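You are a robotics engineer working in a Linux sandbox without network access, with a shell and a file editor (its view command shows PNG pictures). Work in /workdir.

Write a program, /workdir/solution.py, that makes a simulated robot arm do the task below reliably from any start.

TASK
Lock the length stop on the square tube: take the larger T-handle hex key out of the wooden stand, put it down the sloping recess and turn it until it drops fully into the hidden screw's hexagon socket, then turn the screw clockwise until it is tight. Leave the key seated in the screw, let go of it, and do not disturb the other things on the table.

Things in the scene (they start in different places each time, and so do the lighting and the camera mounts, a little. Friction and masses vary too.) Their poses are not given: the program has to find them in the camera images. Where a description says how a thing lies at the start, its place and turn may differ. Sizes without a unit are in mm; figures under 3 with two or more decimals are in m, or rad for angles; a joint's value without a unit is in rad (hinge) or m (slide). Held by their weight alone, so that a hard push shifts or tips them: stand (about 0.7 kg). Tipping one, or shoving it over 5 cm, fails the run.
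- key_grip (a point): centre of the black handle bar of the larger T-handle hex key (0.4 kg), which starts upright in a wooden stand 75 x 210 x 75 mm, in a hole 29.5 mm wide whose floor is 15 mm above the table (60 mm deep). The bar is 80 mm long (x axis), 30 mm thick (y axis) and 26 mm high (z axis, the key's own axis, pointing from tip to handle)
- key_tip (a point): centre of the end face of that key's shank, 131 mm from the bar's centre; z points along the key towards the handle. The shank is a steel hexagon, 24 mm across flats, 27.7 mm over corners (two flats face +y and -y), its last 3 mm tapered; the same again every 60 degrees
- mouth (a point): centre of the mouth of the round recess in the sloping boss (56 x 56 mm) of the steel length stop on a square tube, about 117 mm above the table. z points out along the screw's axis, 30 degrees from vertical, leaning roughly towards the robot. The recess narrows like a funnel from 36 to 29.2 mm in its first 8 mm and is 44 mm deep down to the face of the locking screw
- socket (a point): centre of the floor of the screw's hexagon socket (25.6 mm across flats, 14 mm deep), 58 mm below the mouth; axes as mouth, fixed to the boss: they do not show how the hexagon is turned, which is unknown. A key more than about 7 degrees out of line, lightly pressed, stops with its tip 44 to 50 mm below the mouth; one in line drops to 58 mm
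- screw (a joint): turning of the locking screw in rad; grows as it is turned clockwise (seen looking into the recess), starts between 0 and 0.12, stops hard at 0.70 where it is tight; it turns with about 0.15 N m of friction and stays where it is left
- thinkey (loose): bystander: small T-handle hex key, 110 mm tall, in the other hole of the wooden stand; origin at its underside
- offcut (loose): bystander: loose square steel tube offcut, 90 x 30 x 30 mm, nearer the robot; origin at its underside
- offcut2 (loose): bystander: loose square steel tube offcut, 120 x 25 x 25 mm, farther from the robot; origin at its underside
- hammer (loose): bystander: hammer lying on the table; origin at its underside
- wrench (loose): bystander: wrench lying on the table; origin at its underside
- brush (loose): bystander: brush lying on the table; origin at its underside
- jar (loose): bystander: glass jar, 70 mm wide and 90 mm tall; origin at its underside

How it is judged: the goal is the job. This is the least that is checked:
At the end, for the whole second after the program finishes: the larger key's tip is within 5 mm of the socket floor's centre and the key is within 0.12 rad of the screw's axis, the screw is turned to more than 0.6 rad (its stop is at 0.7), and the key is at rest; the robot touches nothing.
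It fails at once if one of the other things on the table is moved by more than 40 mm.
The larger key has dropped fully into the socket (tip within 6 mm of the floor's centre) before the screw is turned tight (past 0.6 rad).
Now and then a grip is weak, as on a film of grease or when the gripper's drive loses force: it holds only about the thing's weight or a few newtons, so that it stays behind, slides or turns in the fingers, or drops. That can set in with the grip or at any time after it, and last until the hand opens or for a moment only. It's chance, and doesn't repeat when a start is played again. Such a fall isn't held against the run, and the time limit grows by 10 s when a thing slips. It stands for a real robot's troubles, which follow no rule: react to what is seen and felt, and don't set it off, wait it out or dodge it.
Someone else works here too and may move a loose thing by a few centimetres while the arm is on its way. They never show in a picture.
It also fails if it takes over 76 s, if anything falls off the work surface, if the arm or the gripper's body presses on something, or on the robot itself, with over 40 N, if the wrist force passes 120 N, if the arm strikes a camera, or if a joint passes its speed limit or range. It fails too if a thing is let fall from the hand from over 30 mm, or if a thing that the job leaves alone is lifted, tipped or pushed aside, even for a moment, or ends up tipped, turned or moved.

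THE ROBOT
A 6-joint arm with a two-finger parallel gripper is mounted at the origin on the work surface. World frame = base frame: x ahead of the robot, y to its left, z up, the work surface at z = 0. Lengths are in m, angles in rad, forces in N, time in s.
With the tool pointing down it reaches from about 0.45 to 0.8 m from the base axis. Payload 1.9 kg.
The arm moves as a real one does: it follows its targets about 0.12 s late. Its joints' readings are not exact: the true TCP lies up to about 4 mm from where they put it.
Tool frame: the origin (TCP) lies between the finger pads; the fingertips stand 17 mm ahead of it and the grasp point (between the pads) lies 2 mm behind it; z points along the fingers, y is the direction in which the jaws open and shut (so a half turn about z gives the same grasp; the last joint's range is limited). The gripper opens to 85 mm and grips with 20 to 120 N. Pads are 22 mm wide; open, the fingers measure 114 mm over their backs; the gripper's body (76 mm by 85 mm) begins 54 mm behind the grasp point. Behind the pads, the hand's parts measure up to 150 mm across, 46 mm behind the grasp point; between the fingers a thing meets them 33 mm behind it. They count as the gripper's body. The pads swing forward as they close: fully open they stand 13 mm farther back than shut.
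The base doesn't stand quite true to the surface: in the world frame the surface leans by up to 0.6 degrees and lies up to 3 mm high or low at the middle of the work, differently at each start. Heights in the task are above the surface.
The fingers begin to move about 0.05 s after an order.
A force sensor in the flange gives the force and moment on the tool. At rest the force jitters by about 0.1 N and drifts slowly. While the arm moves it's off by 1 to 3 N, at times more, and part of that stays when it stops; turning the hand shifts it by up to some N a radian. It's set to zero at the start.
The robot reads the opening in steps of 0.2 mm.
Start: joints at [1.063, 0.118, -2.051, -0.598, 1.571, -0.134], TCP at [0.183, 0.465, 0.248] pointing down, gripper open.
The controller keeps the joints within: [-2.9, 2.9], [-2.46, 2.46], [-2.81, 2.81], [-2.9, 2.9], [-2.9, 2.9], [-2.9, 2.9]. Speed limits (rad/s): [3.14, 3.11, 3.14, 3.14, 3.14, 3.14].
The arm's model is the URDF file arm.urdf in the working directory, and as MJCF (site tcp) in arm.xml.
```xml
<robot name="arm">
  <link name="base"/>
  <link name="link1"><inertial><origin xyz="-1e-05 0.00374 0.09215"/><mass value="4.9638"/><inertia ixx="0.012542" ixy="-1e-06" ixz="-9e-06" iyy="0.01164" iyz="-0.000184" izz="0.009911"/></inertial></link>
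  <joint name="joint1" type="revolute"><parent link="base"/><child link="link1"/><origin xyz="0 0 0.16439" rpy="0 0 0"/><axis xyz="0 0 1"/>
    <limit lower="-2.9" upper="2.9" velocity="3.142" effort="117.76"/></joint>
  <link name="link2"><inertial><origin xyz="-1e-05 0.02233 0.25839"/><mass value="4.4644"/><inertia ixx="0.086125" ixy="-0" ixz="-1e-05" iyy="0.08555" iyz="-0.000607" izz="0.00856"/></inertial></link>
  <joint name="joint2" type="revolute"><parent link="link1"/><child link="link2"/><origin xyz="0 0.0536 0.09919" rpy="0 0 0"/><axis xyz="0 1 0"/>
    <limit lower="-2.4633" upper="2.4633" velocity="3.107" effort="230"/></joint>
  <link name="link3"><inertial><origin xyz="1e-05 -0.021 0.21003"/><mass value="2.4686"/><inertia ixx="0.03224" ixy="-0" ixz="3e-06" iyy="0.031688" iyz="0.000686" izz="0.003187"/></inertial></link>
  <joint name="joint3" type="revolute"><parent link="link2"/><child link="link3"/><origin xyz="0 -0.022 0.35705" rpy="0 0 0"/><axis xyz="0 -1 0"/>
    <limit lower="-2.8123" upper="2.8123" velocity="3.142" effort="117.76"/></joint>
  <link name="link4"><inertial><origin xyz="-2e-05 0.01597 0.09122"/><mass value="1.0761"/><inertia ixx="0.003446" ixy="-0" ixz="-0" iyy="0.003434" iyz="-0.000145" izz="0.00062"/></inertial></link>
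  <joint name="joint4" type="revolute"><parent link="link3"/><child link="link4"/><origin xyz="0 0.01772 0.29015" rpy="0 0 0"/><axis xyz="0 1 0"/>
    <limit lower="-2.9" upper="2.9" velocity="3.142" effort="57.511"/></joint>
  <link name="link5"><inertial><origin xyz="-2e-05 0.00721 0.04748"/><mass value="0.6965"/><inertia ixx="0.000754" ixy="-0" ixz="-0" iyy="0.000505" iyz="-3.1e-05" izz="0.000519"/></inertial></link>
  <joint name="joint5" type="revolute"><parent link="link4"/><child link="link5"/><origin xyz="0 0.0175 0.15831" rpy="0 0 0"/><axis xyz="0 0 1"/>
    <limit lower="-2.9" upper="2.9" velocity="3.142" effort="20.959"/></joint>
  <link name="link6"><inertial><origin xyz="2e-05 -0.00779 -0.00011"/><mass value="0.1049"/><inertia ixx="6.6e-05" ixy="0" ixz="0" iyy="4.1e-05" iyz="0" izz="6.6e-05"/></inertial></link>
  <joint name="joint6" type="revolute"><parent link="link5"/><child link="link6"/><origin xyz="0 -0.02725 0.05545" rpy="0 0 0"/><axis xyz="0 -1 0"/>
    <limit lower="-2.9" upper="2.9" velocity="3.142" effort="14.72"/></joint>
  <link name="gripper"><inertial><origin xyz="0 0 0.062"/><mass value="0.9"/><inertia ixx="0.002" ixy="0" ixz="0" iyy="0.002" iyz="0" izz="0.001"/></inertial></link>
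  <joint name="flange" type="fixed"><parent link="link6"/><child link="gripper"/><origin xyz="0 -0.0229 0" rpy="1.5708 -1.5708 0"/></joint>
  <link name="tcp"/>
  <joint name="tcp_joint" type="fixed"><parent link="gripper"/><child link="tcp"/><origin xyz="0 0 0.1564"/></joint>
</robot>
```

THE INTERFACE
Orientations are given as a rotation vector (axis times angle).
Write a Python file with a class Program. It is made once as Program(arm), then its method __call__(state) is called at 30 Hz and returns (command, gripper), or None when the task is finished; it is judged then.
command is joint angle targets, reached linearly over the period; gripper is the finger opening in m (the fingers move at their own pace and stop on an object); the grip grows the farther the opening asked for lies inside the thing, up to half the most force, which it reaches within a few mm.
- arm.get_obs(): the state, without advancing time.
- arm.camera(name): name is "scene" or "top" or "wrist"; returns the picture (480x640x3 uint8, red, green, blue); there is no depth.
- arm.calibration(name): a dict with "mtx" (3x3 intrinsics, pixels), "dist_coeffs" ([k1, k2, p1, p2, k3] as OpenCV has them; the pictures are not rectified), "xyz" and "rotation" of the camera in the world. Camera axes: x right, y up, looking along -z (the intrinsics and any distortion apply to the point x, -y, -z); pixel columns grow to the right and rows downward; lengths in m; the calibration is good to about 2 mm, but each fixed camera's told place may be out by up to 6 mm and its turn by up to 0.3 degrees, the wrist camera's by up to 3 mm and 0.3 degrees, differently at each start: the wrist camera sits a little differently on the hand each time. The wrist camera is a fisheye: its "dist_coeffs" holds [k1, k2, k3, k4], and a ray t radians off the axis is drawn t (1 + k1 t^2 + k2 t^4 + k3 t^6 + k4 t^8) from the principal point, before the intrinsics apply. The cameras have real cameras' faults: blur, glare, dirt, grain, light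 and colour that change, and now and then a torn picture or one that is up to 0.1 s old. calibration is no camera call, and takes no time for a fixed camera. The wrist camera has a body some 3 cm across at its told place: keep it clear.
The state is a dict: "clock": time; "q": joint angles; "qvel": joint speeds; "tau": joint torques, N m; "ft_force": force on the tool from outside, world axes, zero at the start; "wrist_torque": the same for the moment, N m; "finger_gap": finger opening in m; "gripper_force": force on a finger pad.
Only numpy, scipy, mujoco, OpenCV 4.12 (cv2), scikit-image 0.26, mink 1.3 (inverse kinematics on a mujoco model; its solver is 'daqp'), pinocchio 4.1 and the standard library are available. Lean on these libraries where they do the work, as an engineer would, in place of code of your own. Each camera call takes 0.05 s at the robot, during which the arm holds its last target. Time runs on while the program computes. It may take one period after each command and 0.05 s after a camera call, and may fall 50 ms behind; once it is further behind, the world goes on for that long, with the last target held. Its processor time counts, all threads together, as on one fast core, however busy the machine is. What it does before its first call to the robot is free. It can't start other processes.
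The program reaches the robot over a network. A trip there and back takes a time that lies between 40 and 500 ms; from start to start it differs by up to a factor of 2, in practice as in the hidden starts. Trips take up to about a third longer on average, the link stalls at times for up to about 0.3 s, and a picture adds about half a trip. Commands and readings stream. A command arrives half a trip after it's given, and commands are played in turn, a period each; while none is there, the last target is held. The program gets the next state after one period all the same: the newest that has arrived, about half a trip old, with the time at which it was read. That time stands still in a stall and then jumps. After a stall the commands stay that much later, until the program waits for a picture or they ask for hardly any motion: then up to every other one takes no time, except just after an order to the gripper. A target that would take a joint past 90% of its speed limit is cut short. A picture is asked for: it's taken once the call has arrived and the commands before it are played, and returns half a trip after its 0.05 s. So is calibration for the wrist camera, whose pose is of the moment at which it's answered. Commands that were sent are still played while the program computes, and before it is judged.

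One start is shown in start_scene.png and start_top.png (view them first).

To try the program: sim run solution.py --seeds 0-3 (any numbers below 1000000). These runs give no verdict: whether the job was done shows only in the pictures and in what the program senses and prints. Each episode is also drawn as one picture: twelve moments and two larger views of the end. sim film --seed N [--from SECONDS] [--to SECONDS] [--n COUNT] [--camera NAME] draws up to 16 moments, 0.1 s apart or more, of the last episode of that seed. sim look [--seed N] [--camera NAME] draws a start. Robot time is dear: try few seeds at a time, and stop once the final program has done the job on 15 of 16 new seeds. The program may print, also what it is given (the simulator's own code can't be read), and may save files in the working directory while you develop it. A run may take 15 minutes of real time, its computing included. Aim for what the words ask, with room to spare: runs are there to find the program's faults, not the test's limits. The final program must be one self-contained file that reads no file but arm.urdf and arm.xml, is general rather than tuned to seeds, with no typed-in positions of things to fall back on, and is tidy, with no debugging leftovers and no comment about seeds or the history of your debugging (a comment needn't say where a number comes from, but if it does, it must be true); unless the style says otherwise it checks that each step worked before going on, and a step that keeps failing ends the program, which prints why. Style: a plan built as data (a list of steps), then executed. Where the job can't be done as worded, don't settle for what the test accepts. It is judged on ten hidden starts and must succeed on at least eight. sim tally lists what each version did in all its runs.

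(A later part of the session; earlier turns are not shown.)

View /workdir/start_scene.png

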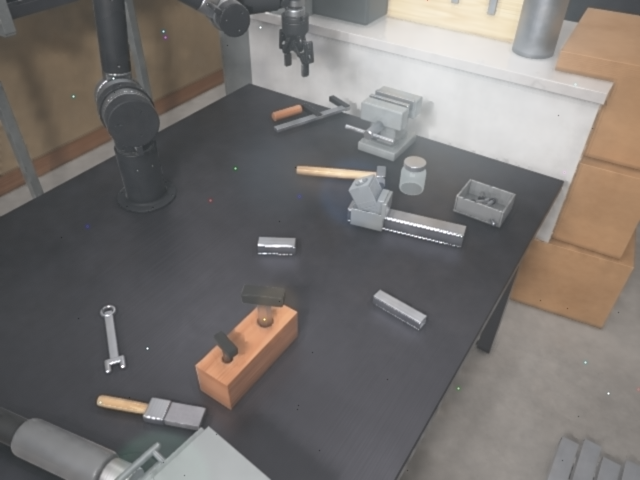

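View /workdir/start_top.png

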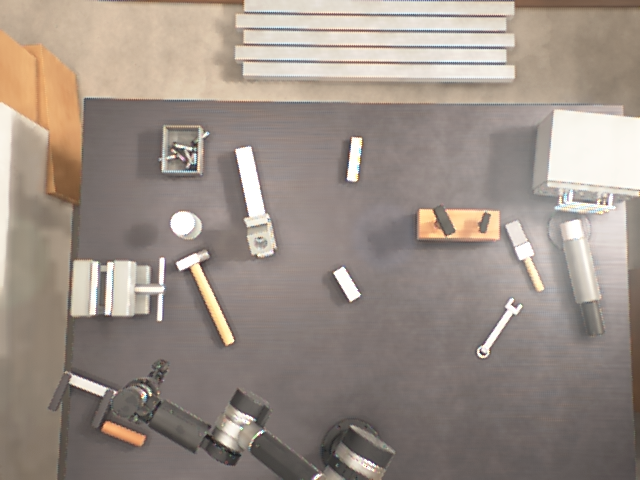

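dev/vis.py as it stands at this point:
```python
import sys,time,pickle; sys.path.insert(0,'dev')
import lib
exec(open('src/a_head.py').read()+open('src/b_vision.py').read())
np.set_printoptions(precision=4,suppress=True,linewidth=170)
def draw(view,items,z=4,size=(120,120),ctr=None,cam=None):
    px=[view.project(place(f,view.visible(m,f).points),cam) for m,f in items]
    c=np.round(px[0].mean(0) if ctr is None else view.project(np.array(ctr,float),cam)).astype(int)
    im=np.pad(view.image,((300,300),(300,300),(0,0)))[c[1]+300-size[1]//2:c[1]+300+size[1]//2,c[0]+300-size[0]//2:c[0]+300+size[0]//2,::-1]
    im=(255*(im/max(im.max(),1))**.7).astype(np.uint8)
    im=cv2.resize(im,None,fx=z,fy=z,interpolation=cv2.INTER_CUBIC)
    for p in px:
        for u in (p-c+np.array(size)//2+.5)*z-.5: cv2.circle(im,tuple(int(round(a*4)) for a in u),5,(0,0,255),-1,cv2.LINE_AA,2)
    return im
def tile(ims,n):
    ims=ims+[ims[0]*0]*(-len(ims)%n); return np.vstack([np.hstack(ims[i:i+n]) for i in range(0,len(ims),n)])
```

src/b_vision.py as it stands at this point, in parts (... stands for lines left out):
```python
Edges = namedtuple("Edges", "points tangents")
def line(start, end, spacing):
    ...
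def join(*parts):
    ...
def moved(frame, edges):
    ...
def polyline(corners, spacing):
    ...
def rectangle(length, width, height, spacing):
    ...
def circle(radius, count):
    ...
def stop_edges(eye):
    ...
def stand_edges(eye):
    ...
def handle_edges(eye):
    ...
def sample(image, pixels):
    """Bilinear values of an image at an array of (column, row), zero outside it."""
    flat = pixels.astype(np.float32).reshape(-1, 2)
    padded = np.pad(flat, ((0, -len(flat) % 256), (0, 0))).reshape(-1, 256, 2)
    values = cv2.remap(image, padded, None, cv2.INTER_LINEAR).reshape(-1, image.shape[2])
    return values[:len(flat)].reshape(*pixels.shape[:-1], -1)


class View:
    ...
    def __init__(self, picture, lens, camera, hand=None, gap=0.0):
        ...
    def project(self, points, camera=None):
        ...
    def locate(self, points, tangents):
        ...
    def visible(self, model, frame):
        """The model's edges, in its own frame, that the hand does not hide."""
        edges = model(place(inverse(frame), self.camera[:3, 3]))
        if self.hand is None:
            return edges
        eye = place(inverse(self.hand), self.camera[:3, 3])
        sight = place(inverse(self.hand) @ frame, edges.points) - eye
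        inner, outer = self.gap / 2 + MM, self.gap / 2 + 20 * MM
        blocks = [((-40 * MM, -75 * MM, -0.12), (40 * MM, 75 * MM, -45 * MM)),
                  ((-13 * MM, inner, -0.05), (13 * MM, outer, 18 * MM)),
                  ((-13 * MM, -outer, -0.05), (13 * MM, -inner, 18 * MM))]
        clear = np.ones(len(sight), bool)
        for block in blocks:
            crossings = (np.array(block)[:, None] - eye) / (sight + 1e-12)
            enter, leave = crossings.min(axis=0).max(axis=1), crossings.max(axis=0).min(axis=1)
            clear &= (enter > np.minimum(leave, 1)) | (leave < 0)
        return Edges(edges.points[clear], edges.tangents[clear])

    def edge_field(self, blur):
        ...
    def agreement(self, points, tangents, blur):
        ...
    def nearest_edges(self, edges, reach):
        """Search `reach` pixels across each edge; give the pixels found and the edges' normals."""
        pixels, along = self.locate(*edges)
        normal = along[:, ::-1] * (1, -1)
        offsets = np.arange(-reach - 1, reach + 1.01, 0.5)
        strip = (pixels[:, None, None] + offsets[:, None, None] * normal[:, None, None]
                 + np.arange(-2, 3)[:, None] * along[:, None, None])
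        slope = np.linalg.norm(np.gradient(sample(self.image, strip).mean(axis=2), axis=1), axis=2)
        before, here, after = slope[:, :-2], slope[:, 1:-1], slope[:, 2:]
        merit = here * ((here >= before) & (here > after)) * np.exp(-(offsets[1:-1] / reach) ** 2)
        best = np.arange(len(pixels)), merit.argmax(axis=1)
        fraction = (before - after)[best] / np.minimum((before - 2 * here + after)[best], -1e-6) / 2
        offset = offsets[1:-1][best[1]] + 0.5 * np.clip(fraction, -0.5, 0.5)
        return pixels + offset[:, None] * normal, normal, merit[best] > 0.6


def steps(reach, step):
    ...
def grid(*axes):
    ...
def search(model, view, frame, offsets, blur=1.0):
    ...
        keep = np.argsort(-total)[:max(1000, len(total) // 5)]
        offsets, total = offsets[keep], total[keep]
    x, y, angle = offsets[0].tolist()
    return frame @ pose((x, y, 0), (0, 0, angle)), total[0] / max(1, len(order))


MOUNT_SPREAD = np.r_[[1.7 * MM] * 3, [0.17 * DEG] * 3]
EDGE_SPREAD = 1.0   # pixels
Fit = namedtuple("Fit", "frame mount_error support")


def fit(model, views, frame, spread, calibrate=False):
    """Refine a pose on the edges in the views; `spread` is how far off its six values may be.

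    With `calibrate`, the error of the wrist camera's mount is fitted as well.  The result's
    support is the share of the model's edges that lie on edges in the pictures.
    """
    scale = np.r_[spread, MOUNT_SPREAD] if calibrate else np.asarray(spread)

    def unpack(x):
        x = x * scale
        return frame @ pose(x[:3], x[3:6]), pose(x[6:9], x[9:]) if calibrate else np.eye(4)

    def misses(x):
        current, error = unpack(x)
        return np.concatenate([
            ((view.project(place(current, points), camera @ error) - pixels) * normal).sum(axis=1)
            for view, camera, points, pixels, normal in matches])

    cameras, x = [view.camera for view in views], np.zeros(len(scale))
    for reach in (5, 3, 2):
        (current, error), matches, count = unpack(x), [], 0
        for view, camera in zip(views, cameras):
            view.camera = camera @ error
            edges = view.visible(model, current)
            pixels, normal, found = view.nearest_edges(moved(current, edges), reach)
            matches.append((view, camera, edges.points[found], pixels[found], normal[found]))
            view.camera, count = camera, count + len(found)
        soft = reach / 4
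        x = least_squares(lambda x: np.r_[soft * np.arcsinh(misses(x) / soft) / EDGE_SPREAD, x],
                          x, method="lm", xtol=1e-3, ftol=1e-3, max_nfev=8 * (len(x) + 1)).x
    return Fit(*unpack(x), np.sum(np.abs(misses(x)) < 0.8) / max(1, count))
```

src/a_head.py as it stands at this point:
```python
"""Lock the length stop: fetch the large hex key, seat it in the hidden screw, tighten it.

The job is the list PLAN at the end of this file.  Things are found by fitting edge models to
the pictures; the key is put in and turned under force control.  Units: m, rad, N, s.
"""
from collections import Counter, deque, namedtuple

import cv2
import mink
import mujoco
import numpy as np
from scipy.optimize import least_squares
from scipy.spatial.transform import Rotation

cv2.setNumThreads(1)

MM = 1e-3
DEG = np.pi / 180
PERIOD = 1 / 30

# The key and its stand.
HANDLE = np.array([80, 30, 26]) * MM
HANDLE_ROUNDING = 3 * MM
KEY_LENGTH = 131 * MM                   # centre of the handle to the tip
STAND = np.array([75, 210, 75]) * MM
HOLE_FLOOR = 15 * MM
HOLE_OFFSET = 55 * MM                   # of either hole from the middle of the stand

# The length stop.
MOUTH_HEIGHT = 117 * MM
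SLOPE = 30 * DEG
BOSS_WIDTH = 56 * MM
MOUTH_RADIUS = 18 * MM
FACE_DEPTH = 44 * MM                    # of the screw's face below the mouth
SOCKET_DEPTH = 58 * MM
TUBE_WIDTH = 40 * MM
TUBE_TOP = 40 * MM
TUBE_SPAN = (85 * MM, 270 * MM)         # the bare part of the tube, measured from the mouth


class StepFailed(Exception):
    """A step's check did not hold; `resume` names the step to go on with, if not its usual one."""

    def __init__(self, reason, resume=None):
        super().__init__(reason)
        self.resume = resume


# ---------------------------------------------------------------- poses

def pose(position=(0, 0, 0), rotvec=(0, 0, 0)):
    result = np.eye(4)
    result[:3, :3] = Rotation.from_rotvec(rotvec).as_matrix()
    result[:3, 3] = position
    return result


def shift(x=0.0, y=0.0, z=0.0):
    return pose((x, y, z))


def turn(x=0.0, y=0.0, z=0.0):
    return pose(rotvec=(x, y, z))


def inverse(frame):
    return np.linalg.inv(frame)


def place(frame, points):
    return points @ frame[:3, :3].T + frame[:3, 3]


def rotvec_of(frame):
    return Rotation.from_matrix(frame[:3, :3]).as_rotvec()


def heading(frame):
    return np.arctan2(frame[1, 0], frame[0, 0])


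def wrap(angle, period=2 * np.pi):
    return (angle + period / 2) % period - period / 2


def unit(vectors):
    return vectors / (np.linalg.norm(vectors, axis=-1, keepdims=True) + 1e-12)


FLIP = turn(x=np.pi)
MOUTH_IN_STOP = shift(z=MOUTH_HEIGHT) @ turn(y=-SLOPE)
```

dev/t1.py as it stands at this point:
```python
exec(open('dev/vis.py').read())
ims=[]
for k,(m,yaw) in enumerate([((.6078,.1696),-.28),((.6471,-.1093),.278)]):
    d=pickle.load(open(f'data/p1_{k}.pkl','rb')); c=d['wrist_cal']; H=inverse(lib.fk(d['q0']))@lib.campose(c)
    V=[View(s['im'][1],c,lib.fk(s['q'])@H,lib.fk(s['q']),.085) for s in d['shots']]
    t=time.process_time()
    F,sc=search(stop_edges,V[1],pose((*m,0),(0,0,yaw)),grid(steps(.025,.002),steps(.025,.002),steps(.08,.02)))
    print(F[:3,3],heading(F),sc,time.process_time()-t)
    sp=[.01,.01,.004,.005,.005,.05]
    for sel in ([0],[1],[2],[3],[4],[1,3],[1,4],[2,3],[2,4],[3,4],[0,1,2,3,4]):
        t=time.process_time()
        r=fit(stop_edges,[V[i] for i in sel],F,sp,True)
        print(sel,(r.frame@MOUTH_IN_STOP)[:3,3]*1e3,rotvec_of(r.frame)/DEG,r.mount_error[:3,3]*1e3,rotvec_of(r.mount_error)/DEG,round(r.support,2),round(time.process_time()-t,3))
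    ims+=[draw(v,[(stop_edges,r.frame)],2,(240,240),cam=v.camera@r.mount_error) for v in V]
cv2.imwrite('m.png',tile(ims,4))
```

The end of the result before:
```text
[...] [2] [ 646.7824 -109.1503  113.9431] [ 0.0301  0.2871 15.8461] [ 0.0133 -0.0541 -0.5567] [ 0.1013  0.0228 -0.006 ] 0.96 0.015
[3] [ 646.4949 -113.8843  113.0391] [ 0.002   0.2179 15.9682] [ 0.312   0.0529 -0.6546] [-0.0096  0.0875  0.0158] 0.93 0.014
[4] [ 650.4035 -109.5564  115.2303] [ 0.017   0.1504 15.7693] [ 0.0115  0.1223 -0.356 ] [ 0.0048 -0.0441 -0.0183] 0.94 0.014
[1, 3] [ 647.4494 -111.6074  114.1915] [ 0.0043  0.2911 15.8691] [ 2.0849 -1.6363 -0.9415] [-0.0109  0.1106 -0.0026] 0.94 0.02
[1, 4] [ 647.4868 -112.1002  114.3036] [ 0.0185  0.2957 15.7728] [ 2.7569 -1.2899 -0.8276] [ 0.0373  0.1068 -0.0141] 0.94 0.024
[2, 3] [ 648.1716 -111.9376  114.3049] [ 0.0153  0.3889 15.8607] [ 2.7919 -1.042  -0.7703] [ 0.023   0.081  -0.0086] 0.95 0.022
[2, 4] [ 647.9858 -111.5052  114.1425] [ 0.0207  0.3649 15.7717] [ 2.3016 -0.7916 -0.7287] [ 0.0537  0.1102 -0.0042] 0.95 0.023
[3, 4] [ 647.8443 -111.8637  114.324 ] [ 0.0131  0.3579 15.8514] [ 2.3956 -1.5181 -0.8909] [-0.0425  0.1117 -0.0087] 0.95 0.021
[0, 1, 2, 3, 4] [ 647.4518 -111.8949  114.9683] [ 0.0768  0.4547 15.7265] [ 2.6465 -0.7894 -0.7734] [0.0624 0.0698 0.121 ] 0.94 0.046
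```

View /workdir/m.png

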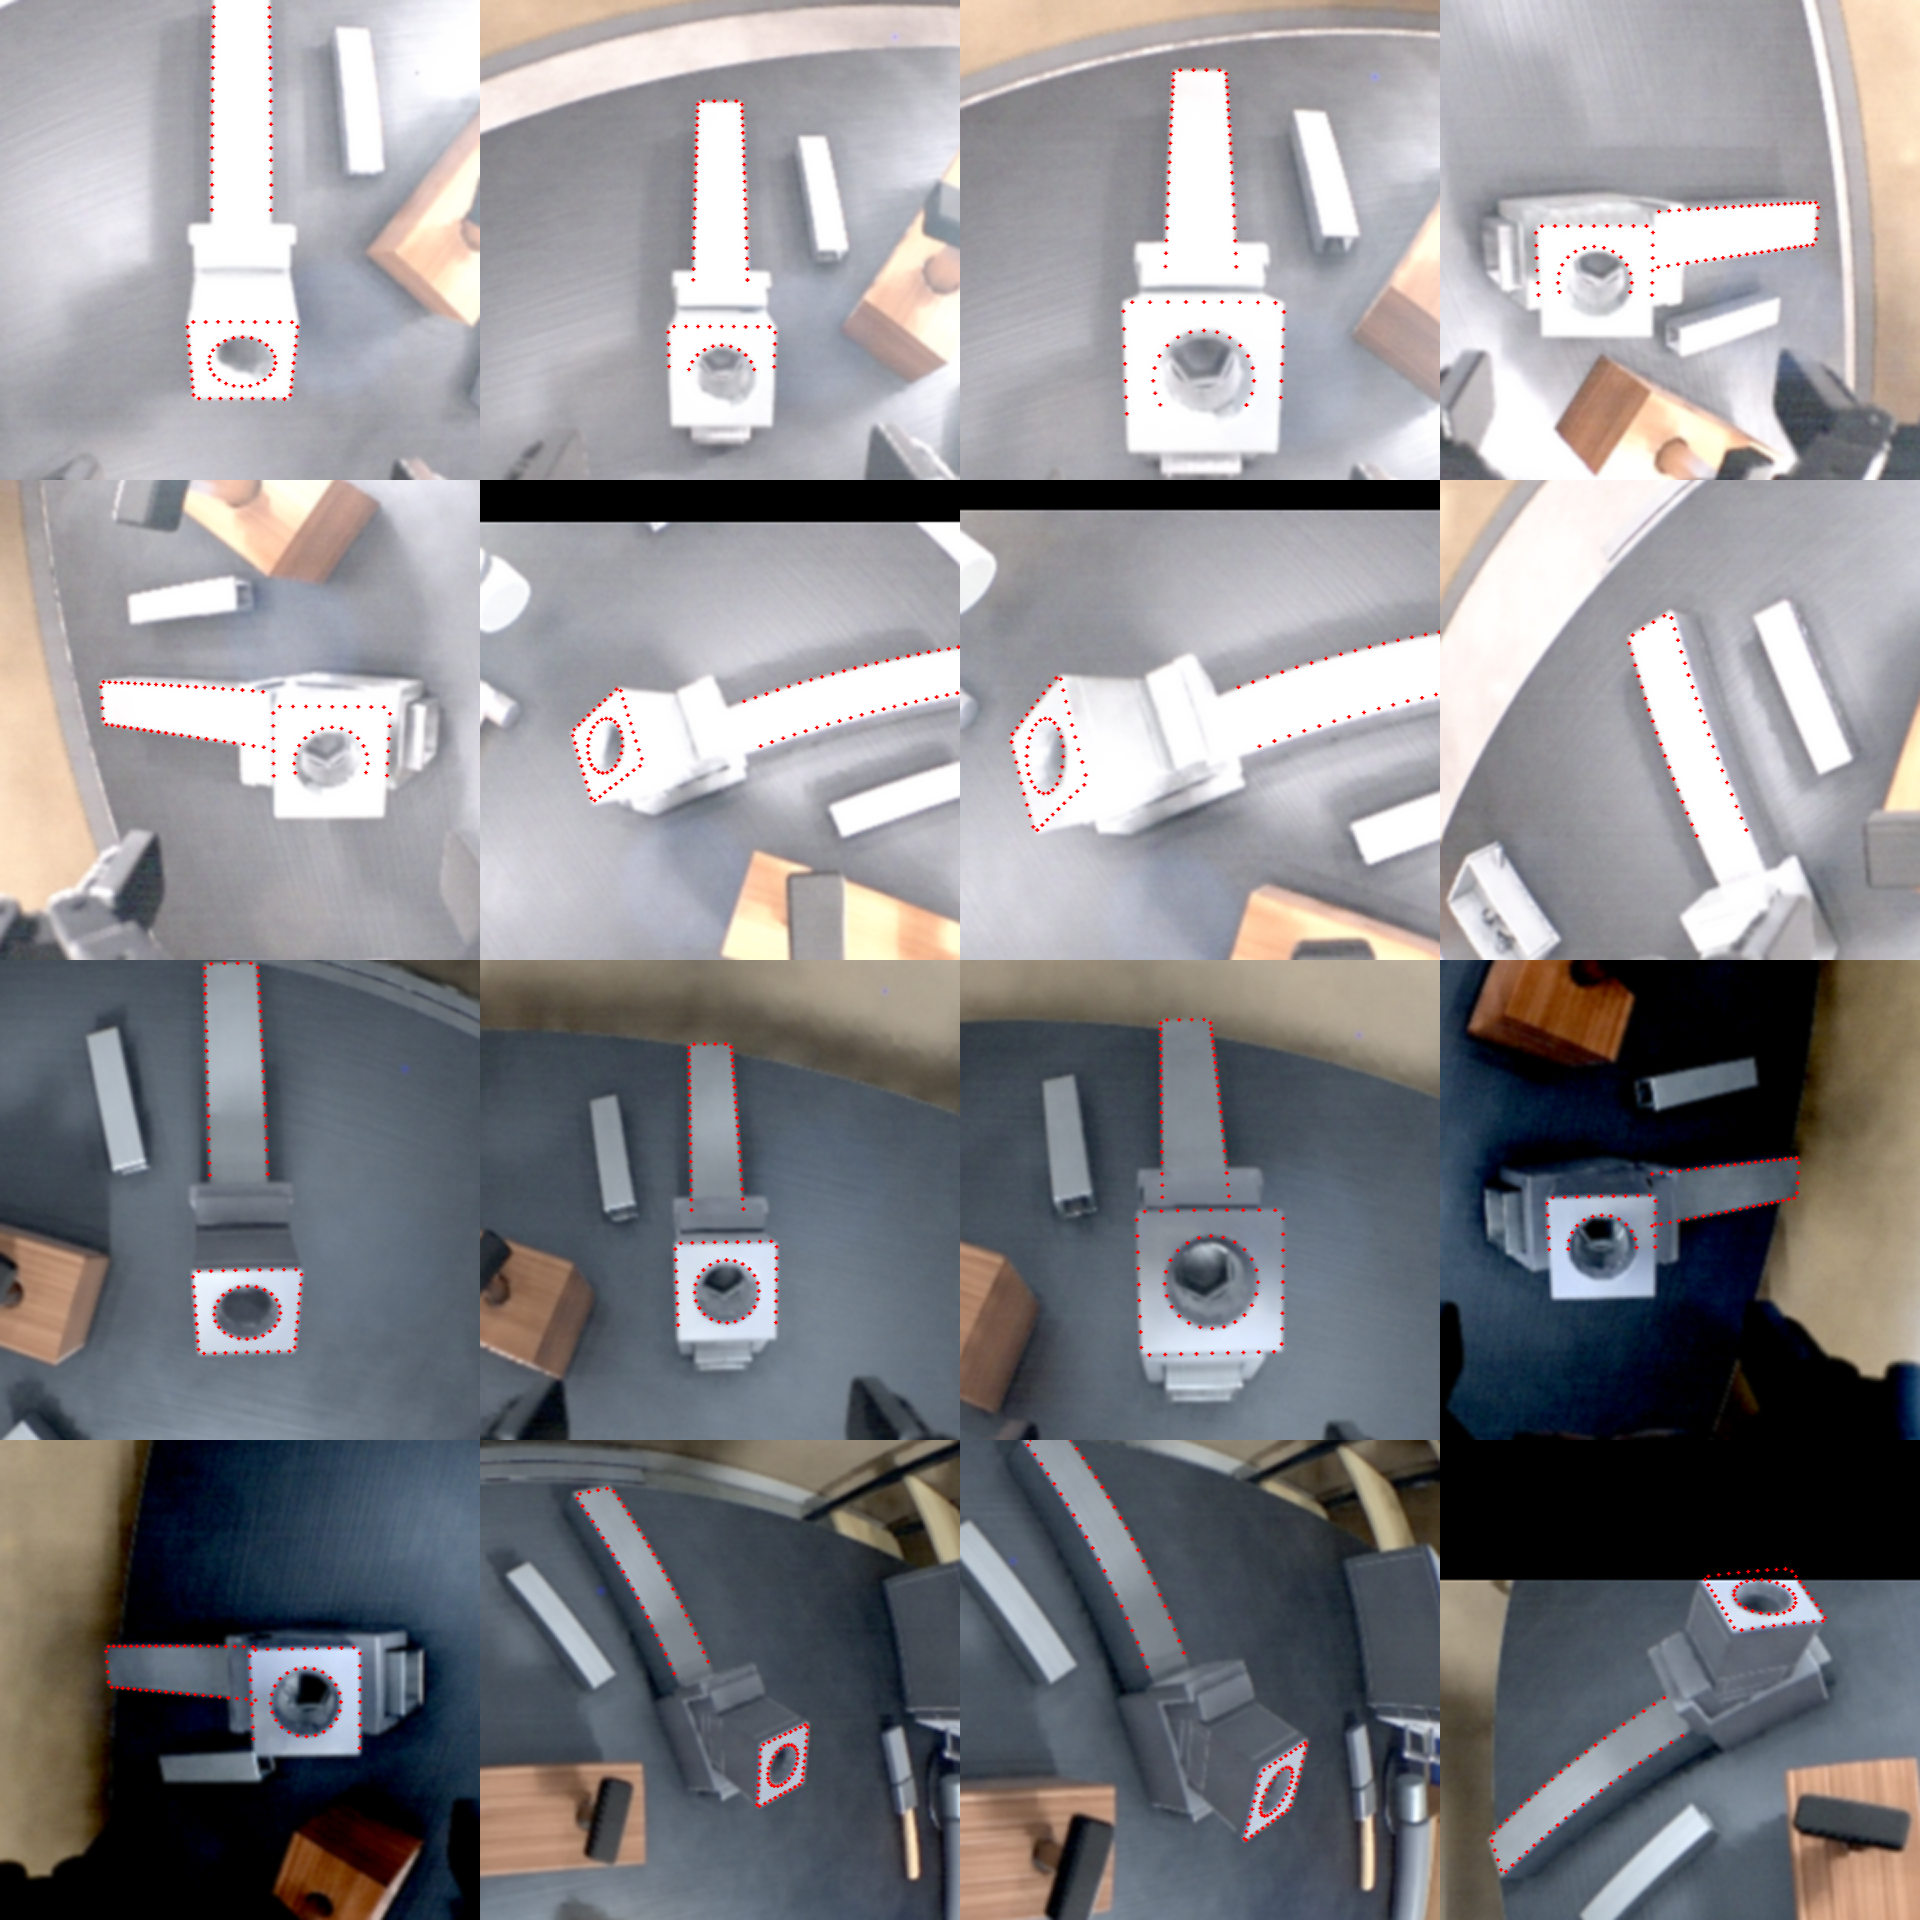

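```bash
cd /workdir; python - <<'E'
s=open('src/b_vision.py').read()
s=s.replace("""        blocks = [((-40 * MM, -75 * MM, -0.12), (40 * MM, 75 * MM, -45 * MM)),
""","""        blocks = [((-20 * MM, -75 * MM, -0.12), (20 * MM, 75 * MM, -62 * MM)),
""")
open('src/b_vision.py','w').write(s)
s=open('src/a_head.py').read()
s=s.replace("(85 * MM, 270","(110 * MM, 270")
open('src/a_head.py','w').write(s)
E
cat > dev/t2.py <<'E'
exec(open('dev/vis.py').read())
ims=[]
for k in (0,1):
    d=pickle.load(open(f'data/p1_{k}.pkl','rb')); c=d['wrist_cal']; H=inverse(lib.fk(d['q0']))@lib.campose(c)
    err=[pose(np.array([.75,-1,.6])*MM,np.array([.08,0,.14])*DEG),pose(np.array([2.6,-.8,-.8])*MM,np.array([.06,.07,.12])*DEG)][k]
    V=[View(s['im'][1],c,lib.fk(s['q'])@H@err,lib.fk(s['q']),.085) for s in d['shots']]
    top=View(d['top'][0],d['top_cal'],lib.campose(d['top_cal']))
    t=time.process_time()
    F,sc=search(stand_edges,top,shift(.625),grid(steps(.2,.006),steps(.45,.006),steps(np.pi/2,4*DEG)))
    print(F[:3,3],heading(F),sc,time.process_time()-t)
    F,sc=search(stand_edges,V[5],F,grid(steps(.04,.003),steps(.04,.003),steps(.1,.02)),1.5)
    sp=[.01,.01,.004,.005,.005,.05]
    for sel in ([5],[6],[7],[5,6,7]):
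        r=fit(stand_edges,[V[i] for i in sel],F,sp); print(sel,r.frame[:3,3]*1e3,rotvec_of(r.frame)/DEG,r.support)
    S=r.frame
    K,sc=search(handle_edges,V[5],S@shift(0,.055,.146),grid(steps(.012,.002),steps(.02,.002),steps(np.pi/2,3*DEG)))
    print(sc)
    for sel in ([5],[6],[7],[5,6],[5,6,7],[2,4,5,6,7]):
        r=fit(handle_edges,[V[i] for i in sel],K,[.01,.01,.003,.01,.01,.1]); print(sel,(inverse(S)@r.frame)[:3,3]*1e3,rotvec_of(r.frame)/DEG,r.support)
    ims+=[draw(V[i],[(handle_edges,r.frame),(stand_edges,S)],3,(160,160)) for i in (2,5,6,7)]
cv2.imwrite('m.png',tile(ims,4))
E
python dev/t2.py; for s in $(seq 12 38); do sim look --seed $s --camera top; done | tail -1
```

View /workdir/m.png

```text
[ 0.661 -0.042  0.   ] 0.6283185482025146 0.7858417938495504 0.942285494
[5] [651.0971 -42.907   -2.0112] [ 0.0811  0.0322 35.9665] 0.896551724137931
[6] [651.0404 -43.3651  -3.205 ] [ 0.0798  0.0822 36.4965] 0.875
[7] [651.0282 -41.7623   0.5087] [ 0.0409 -0.0245 36.0723] 0.7931034482758621
[5, 6, 7] [651.2458 -42.7463  -1.2033] [ 0.2343  0.1204 36.2085] 0.7560975609756098
0.7673933923244476
[5] [ -0.4867  48.7894 139.5226] [ 0.2905  0.0132 56.5516] 0.9125
[6] [ -0.8695  48.0179 140.4735] [ 0.1947  0.0841 56.5294] 0.9875
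[7] [ -0.2324  50.4036 144.9527] [ 0.5478  0.3574 56.8776] 0.85
[5, 6] [ -0.8406  48.2647 140.3616] [ 0.14    0.1554 56.3787] 0.85625
[5, 6, 7] [  0.0997  49.2892 146.7106] [ 0.9419  0.503  56.4946] 0.6833333333333333
[2, 4, 5, 6, 7] [  0.5693  49.1072 148.2452] [ 1.0218 -0.2431 56.3492] 0.4925
[0.625 0.114 0.   ] -0.06981316953897476 0.7773399024174131 0.6313356050000003
[5] [627.2544 101.3127  -2.3713] [-0.0146 -0.0129 -5.2223] 0.9482758620689655
[6] [626.7392 101.4843  -3.0996] [-0.06   -0.0263 -5.3619] 0.8888888888888888
[7] [628.0806 101.8237  -2.648 ] [ 0.0447  0.0158 -5.1177] 0.7931034482758621
[5, 6, 7] [627.4309 101.5495  -2.4651] [ 0.0404 -0.0697 -5.1916] 0.7764705882352941
0.706826651096344
[5] [  2.0421  50.4721 142.5249] [  0.0475  -0.0986 -14.8638] 1.0
[6] [  1.2924  50.668  142.7918] [ -0.1181   0.016  -14.671 ] 1.0
[7] [  3.3688  51.936  141.2926] [ -0.0443  -0.1068 -15.0394] 0.9375
[5, 6] [  1.5208  50.6236 142.8725] [ -0.0086   0.1978 -14.7046] 0.9794520547945206
[5, 6, 7] [  2.0272  50.811  144.8215] [ -0.0389  -0.0802 -14.5913] 0.915929203539823
picture: /workdir/pics/look_45.png
Traceback (most recent call last):
  File "/workdir/dev/t2.py", line 19, in <module>
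    r=fit(handle_edges,[V[i] for i in sel],K,[.01,.01,.003,.01,.01,.1]); print(sel,(inverse(S)@r.frame)[:3,3]*1e3,rotvec_of(r.frame)/DEG,r.support)
  File "<string>", line 305, in fit
  File "<string>", line 240, in nearest_edges
  File "<string>", line 165, in sample
cv2.error: OpenCV(4.12.0) /io/opencv/modules/imgproc/src/imgwarp.cpp:1703: error: (-215:Assertion failed) !_map1.empty() in function 'remap'
```

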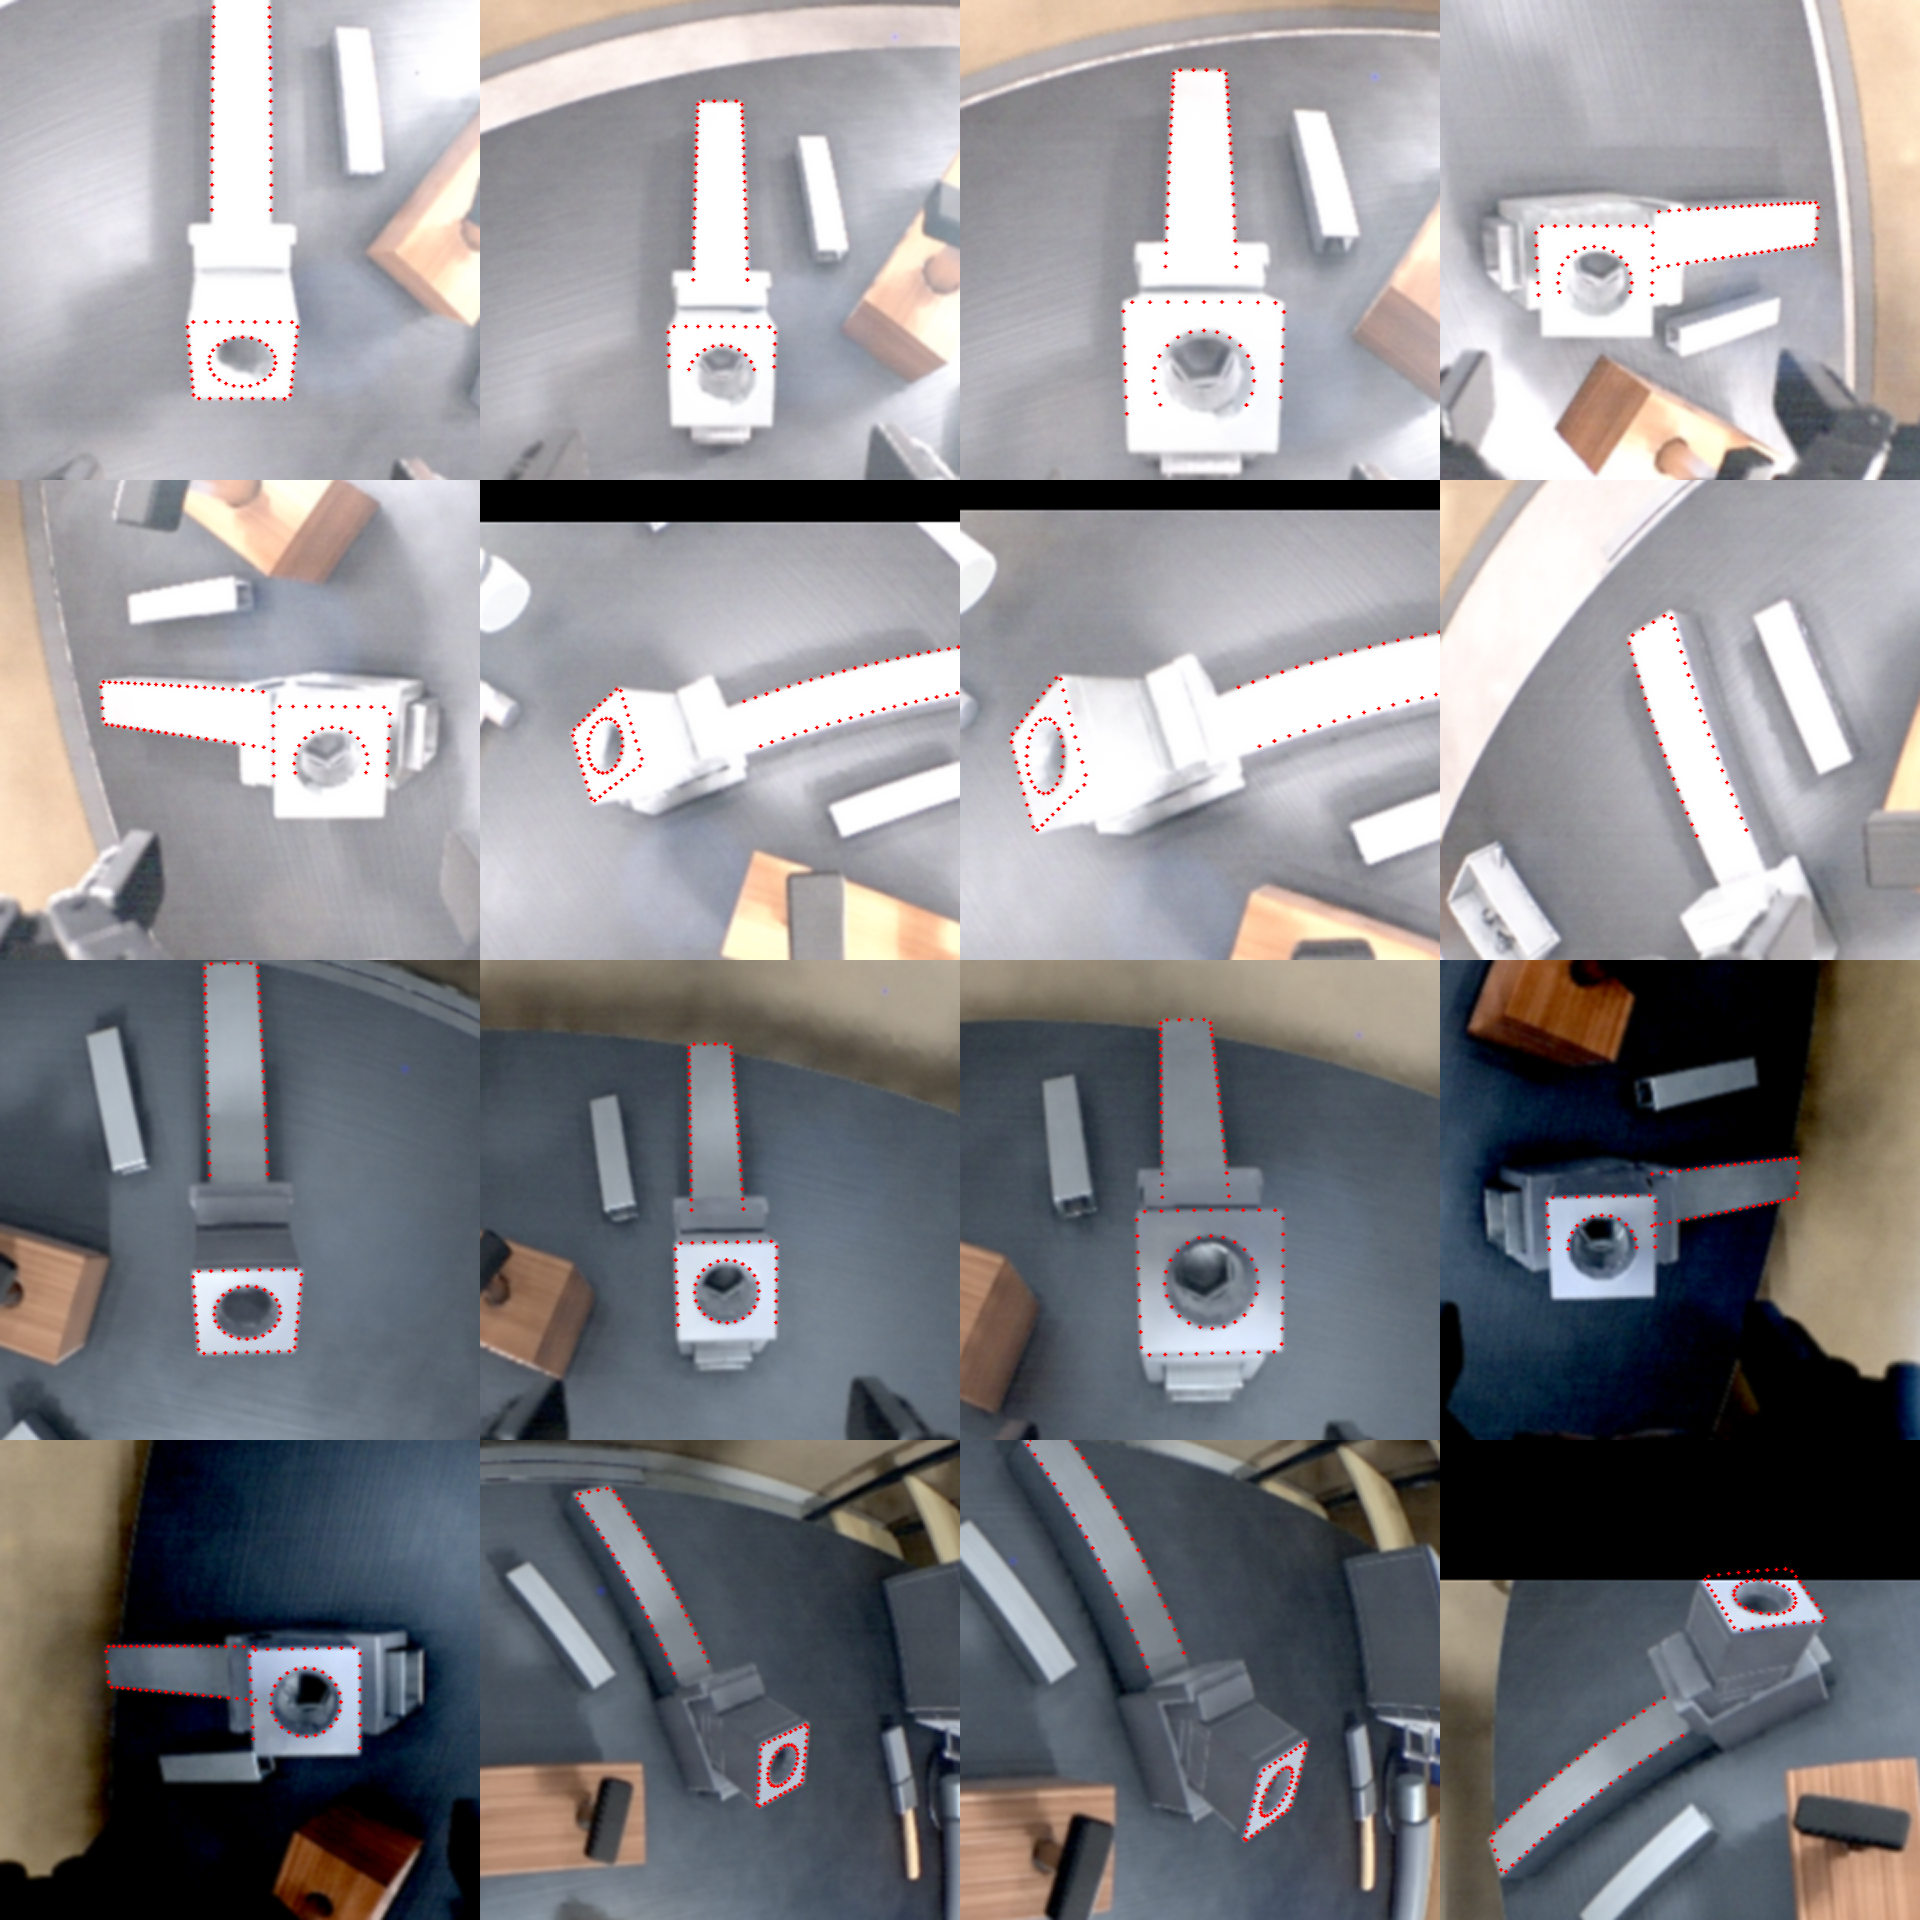

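```bash
cd /workdir; python - <<'E'
s=open('src/b_vision.py').read()
s=s.replace("""    padded = np.pad(flat, ((0, -len(flat) % 256), (0, 0))).reshape(-1, 256, 2)
""","""    padded = np.pad(flat, ((0, 256 - len(flat) % 256), (0, 0))).reshape(-1, 256, 2)
""").replace("reshape(*pixels.shape[:-1], -1)","reshape(*pixels.shape[:-1], image.shape[2])")
s=s.replace('''give the pixels found and the edges' normals."""''','''give pixels, normals (to the dark side), found."""''')
s=s.replace("""        slope = np.linalg.norm(np.gradient(sample(self.image, strip).mean(axis=2), axis=1), axis=2)
""","""        change = np.gradient(sample(self.image, strip).mean(axis=2), axis=1)
        slope = np.linalg.norm(change, axis=2)
""")
s=s.replace("""        return pixels + offset[:, None] * normal, normal, merit[best] > 0.6
""","""        darker = np.where(change[:, 1:-1][best].sum(axis=1) < 0, 1, -1)
        return pixels + offset[:, None] * normal, darker[:, None] * normal, merit[best] > 0.6
""")
s=s.replace("""EDGE_SPREAD = 1.0   # pixels
""","""BLEED = 0.4         # pixels by which light typically spills over an edge
""")
s=s.replace("""    scale = np.r_[spread, MOUNT_SPREAD] if calibrate else np.asarray(spread)
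""","""    scale = np.r_[spread, MOUNT_SPREAD if calibrate else [], BLEED]
""").replace("pose(x[6:9], x[9:])","pose(x[6:9], x[9:12])")
s=s.replace("""        return np.concatenate([
            ((view""","""        return BLEED * (1 + x[-1]) + np.concatenate([
            ((view""").replace(" / EDGE_SPREAD","")
s=s.replace("    return Fit(*unpack","    if DBG: print('bleed',round(BLEED*(1+x[-1]),2),end=' ')\n    return Fit(*unpack")
open('src/b_vision.py','w').write(s)
s=open('src/a_head.py').read()
s=s.replace("HOLE_OFFSET = 55","HOLE_OFFSET = 50")
open('src/a_head.py','w').write(s)
E
echo "DBG=True" >> dev/vis.py; python dev/t1.py; python dev/t2.py
```

View /workdir/m.png

```text
[0.588  0.1732 0.    ] -0.28 0.792658371925354 0.02951707300000006
bleed 0.4 [0] [586.3556 175.9182 118.4148] [ -0.0118  -0.0854 -16.1581] [ 0.0619 -0.1273  0.2304] [-0.0235  0.0042  0.    ] 0.81 0.015
bleed 0.3 [1] [586.5766 175.5351 116.9156] [ -0.015   -0.0431 -16.1933] [ 0.0526 -0.0583 -0.0002] [-0.0118  0.0004 -0.0002] 0.8 0.015
bleed 0.26 [2] [587.3261 175.7735 119.1281] [  0.01     0.0743 -16.1526] [0.0653 0.056  0.383 ] [ 0.0252  0.0029 -0.0006] 0.82 0.016
bleed 0.55 [3] [588.4476 172.0453 116.8558] [ -0.0199   0.0687 -16.1805] [-0.0018 -0.0214 -0.038 ] [0.0106 0.0203 0.0108] 0.82 0.015
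bleed 0.64 [4] [590.3215 177.5523 116.3003] [ -0.0915  -0.1869 -16.7936] [-0.0279 -0.097  -0.1603] [-0.0149  0.065   0.0254] 0.66 0.02
bleed 0.42 [1, 3] [588.7297 174.7003 117.718 ] [ -0.0464   0.0407 -16.1854] [ 0.051  -2.0339 -0.4339] [0.0546 0.0309 0.0147] 0.8 0.021
bleed 0.37 [1, 4] [588.2761 174.2836 117.4906] [  0.0067  -0.1059 -16.3585] [ 0.3054 -1.939  -0.4433] [0.0301 0.1168 0.0212] 0.67 0.027
bleed 0.35 [2, 3] [588.705  174.5561 119.2326] [ -0.0396   0.0689 -16.214 ] [ 0.5613 -1.3212  0.0048] [0.0845 0.0821 0.0301] 0.82 0.024
bleed 0.37 [2, 4] [588.4071 175.526  119.2662] [  0.0173   0.1135 -16.346 ] [-0.4219 -1.1978  0.0521] [-0.0399  0.1492  0.0361] 0.74 0.03
bleed 0.57 [3, 4] [588.8795 174.6101 117.9578] [ -0.0121   0.072  -16.3997] [-0.1406 -2.544  -0.5328] [-0.0977  0.1019  0.0296] 0.74 0.03
bleed 0.32 [0, 1, 2, 3, 4] [587.963  174.9197 119.7638] [  0.0022   0.0665 -16.3947] [ 0.5856 -1.0621 -0.3997] [ 0.081  -0.0013  0.1998] 0.76 0.052
[ 0.6452 -0.1098  0.    ] 0.2780000000000001 0.9421300172805787 0.024067998000000035
bleed 0.09 [0] [ 645.7245 -109.2156  114.804 ] [ 0.004   0.1928 15.993 ] [ 0.0154  0.1114 -0.3807] [0.0642 0.0103 0.0029] 1.0 0.014
bleed 0.04 [1] [ 645.882  -109.247   113.4146] [ 0.0118  0.1419 15.867 ] [ 0.0139 -0.1518 -0.6297] [ 0.0567  0.0115 -0.003 ] 0.96 0.015
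bleed 0.01 [2] [ 646.862  -109.1153  113.8982] [ 0.0112  0.2822 15.854 ] [ 0.011  -0.1094 -0.5504] [ 0.1033  0.0162 -0.0043] 1.0 0.013
bleed 0.08 [3] [ 646.5684 -113.9619  112.9965] [ 0.0271  0.2129 15.9613] [ 0.3642  0.0445 -0.6348] [-0.0165  0.0895  0.0111] 0.99 0.015
bleed 0.09 [4] [ 650.3618 -109.4739  115.5028] [-0.002   0.1888 15.7509] [-0.0165  0.1032 -0.2855] [ 0.001  -0.0608 -0.02  ] 1.0 0.015
bleed 0.04 [1, 3] [ 647.5582 -111.6546  114.144 ] [ 0.0184  0.3078 15.8677] [ 2.18   -1.6782 -0.9314] [-0.015   0.1087 -0.0072] 0.97 0.023
bleed 0.04 [1, 4] [ 647.6359 -112.043   114.1152] [-0.0044  0.2988 15.7773] [ 2.7277 -1.3871 -0.8566] [ 0.0303  0.1051 -0.0103] 0.98 0.023
bleed 0.02 [2, 3] [ 648.1651 -111.9898  114.3453] [ 0.0121  0.3991 15.8701] [ 2.8666 -1.0543 -0.7365] [ 0.0222  0.0731 -0.0112] 0.99 0.023
bleed 0.04 [2, 4] [ 647.992  -111.4547  114.2208] [-0.0064  0.3882 15.7683] [ 2.2466 -0.8776 -0.7087] [0.0469 0.1111 0.0006] 1.0 0.023
bleed 0.06 [3, 4] [ 647.8493 -111.8776  114.2986] [ 0.0064  0.3682 15.858 ] [ 2.4625 -1.6003 -0.8868] [-0.0479  0.1016 -0.0113] 0.99 0.024
bleed 0.02 [0, 1, 2, 3, 4] [ 647.4694 -111.8799  114.898 ] [ 0.0601  0.4802 15.734 ] [ 2.645  -0.8606 -0.4811] [0.0658 0.0718 0.1109] 0.97 0.046
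[ 0.661 -0.042  0.   ] 0.6283185482025146 0.7858417938495504 0.954709254
bleed 0.44 [5] [651.2425 -43.6595  -3.4914] [ 0.0294 -0.0096 35.9084] 0.896551724137931
bleed 0.35 [6] [651.1282 -43.8813  -3.713 ] [ 0.0359  0.0217 36.3476] 0.8541666666666666
bleed 0.31 [7] [650.9068 -41.8171  -1.1137] [ 0.052  -0.0304 35.9953] 0.8793103448275862
bleed 0.36 [5, 6, 7] [651.2855 -43.1453  -2.8999] [ 0.2109  0.0326 36.1469] 0.8109756097560976
0.7566301167011261
bleed 0.06 [5] [ -0.4396  48.9515 140.8749] [ 0.2434 -0.0093 56.4991] 0.85
bleed 0.29 [6] [ -0.0968  48.4392 143.5104] [ 0.1727 -0.0277 56.5127] 0.9875
bleed 0.11 [7] [ -1.3209  51.3594 143.1238] [ 0.2643 -0.1535 56.6495] 0.8625
bleed 0.17 [5, 6] [ -0.2633  48.5868 142.782 ] [ 0.1022  0.0529 56.3668] 0.83125
bleed 0.58 [5, 6, 7] [  1.0961  49.614  149.493 ] [ 0.907   0.2372 56.3035] 0.6833333333333333
bleed 0.97 [2, 4, 5, 6, 7] [  2.1292  49.92   149.245 ] [ 1.0991  0.1166 56.7958] 0.675
[0.625 0.114 0.   ] -0.06981316953897476 0.7773399024174131 0.6686937940000002
bleed 0.0 [5] [627.2354 101.3076  -2.4628] [-0.0129 -0.0146 -5.2342] 0.9482758620689655
bleed 0.05 [6] [626.6296 101.4861  -3.4496] [-0.0645 -0.0285 -5.3861] 0.8518518518518519
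bleed -0.27 [7] [627.9848 101.7977  -1.5861] [ 0.0468  0.0162 -5.1571] 0.8448275862068966
bleed -0.34 [5, 6, 7] [627.6029 101.6413  -0.9135] [ 0.0387 -0.0173 -5.2386] 0.8411764705882353
0.8609460050409491
bleed 0.21 [5] [  1.8668  50.5825 143.2608] [  0.0884  -0.0792 -14.6227] 0.9125
bleed 0.35 [6] [  1.5206  50.6223 142.9481] [  0.1729  -0.0398 -14.7019] 1.0
bleed 0.33 [7] [  3.0364  51.4096 141.6205] [ -0.1091  -0.0737 -14.8987] 0.95
bleed 0.25 [5, 6] [  1.5864  50.6099 142.7838] [  0.1327   0.057  -14.6425] 0.99375
bleed 0.39 [5, 6, 7] [  2.0529  50.6711 144.2911] [  0.1887  -0.0157 -14.7318] 0.9583333333333334
bleed 0.38 [2, 4, 5, 6, 7] [  1.8565  50.7175 143.6575] [  0.2725   0.3607 -14.7519] 0.9625
```

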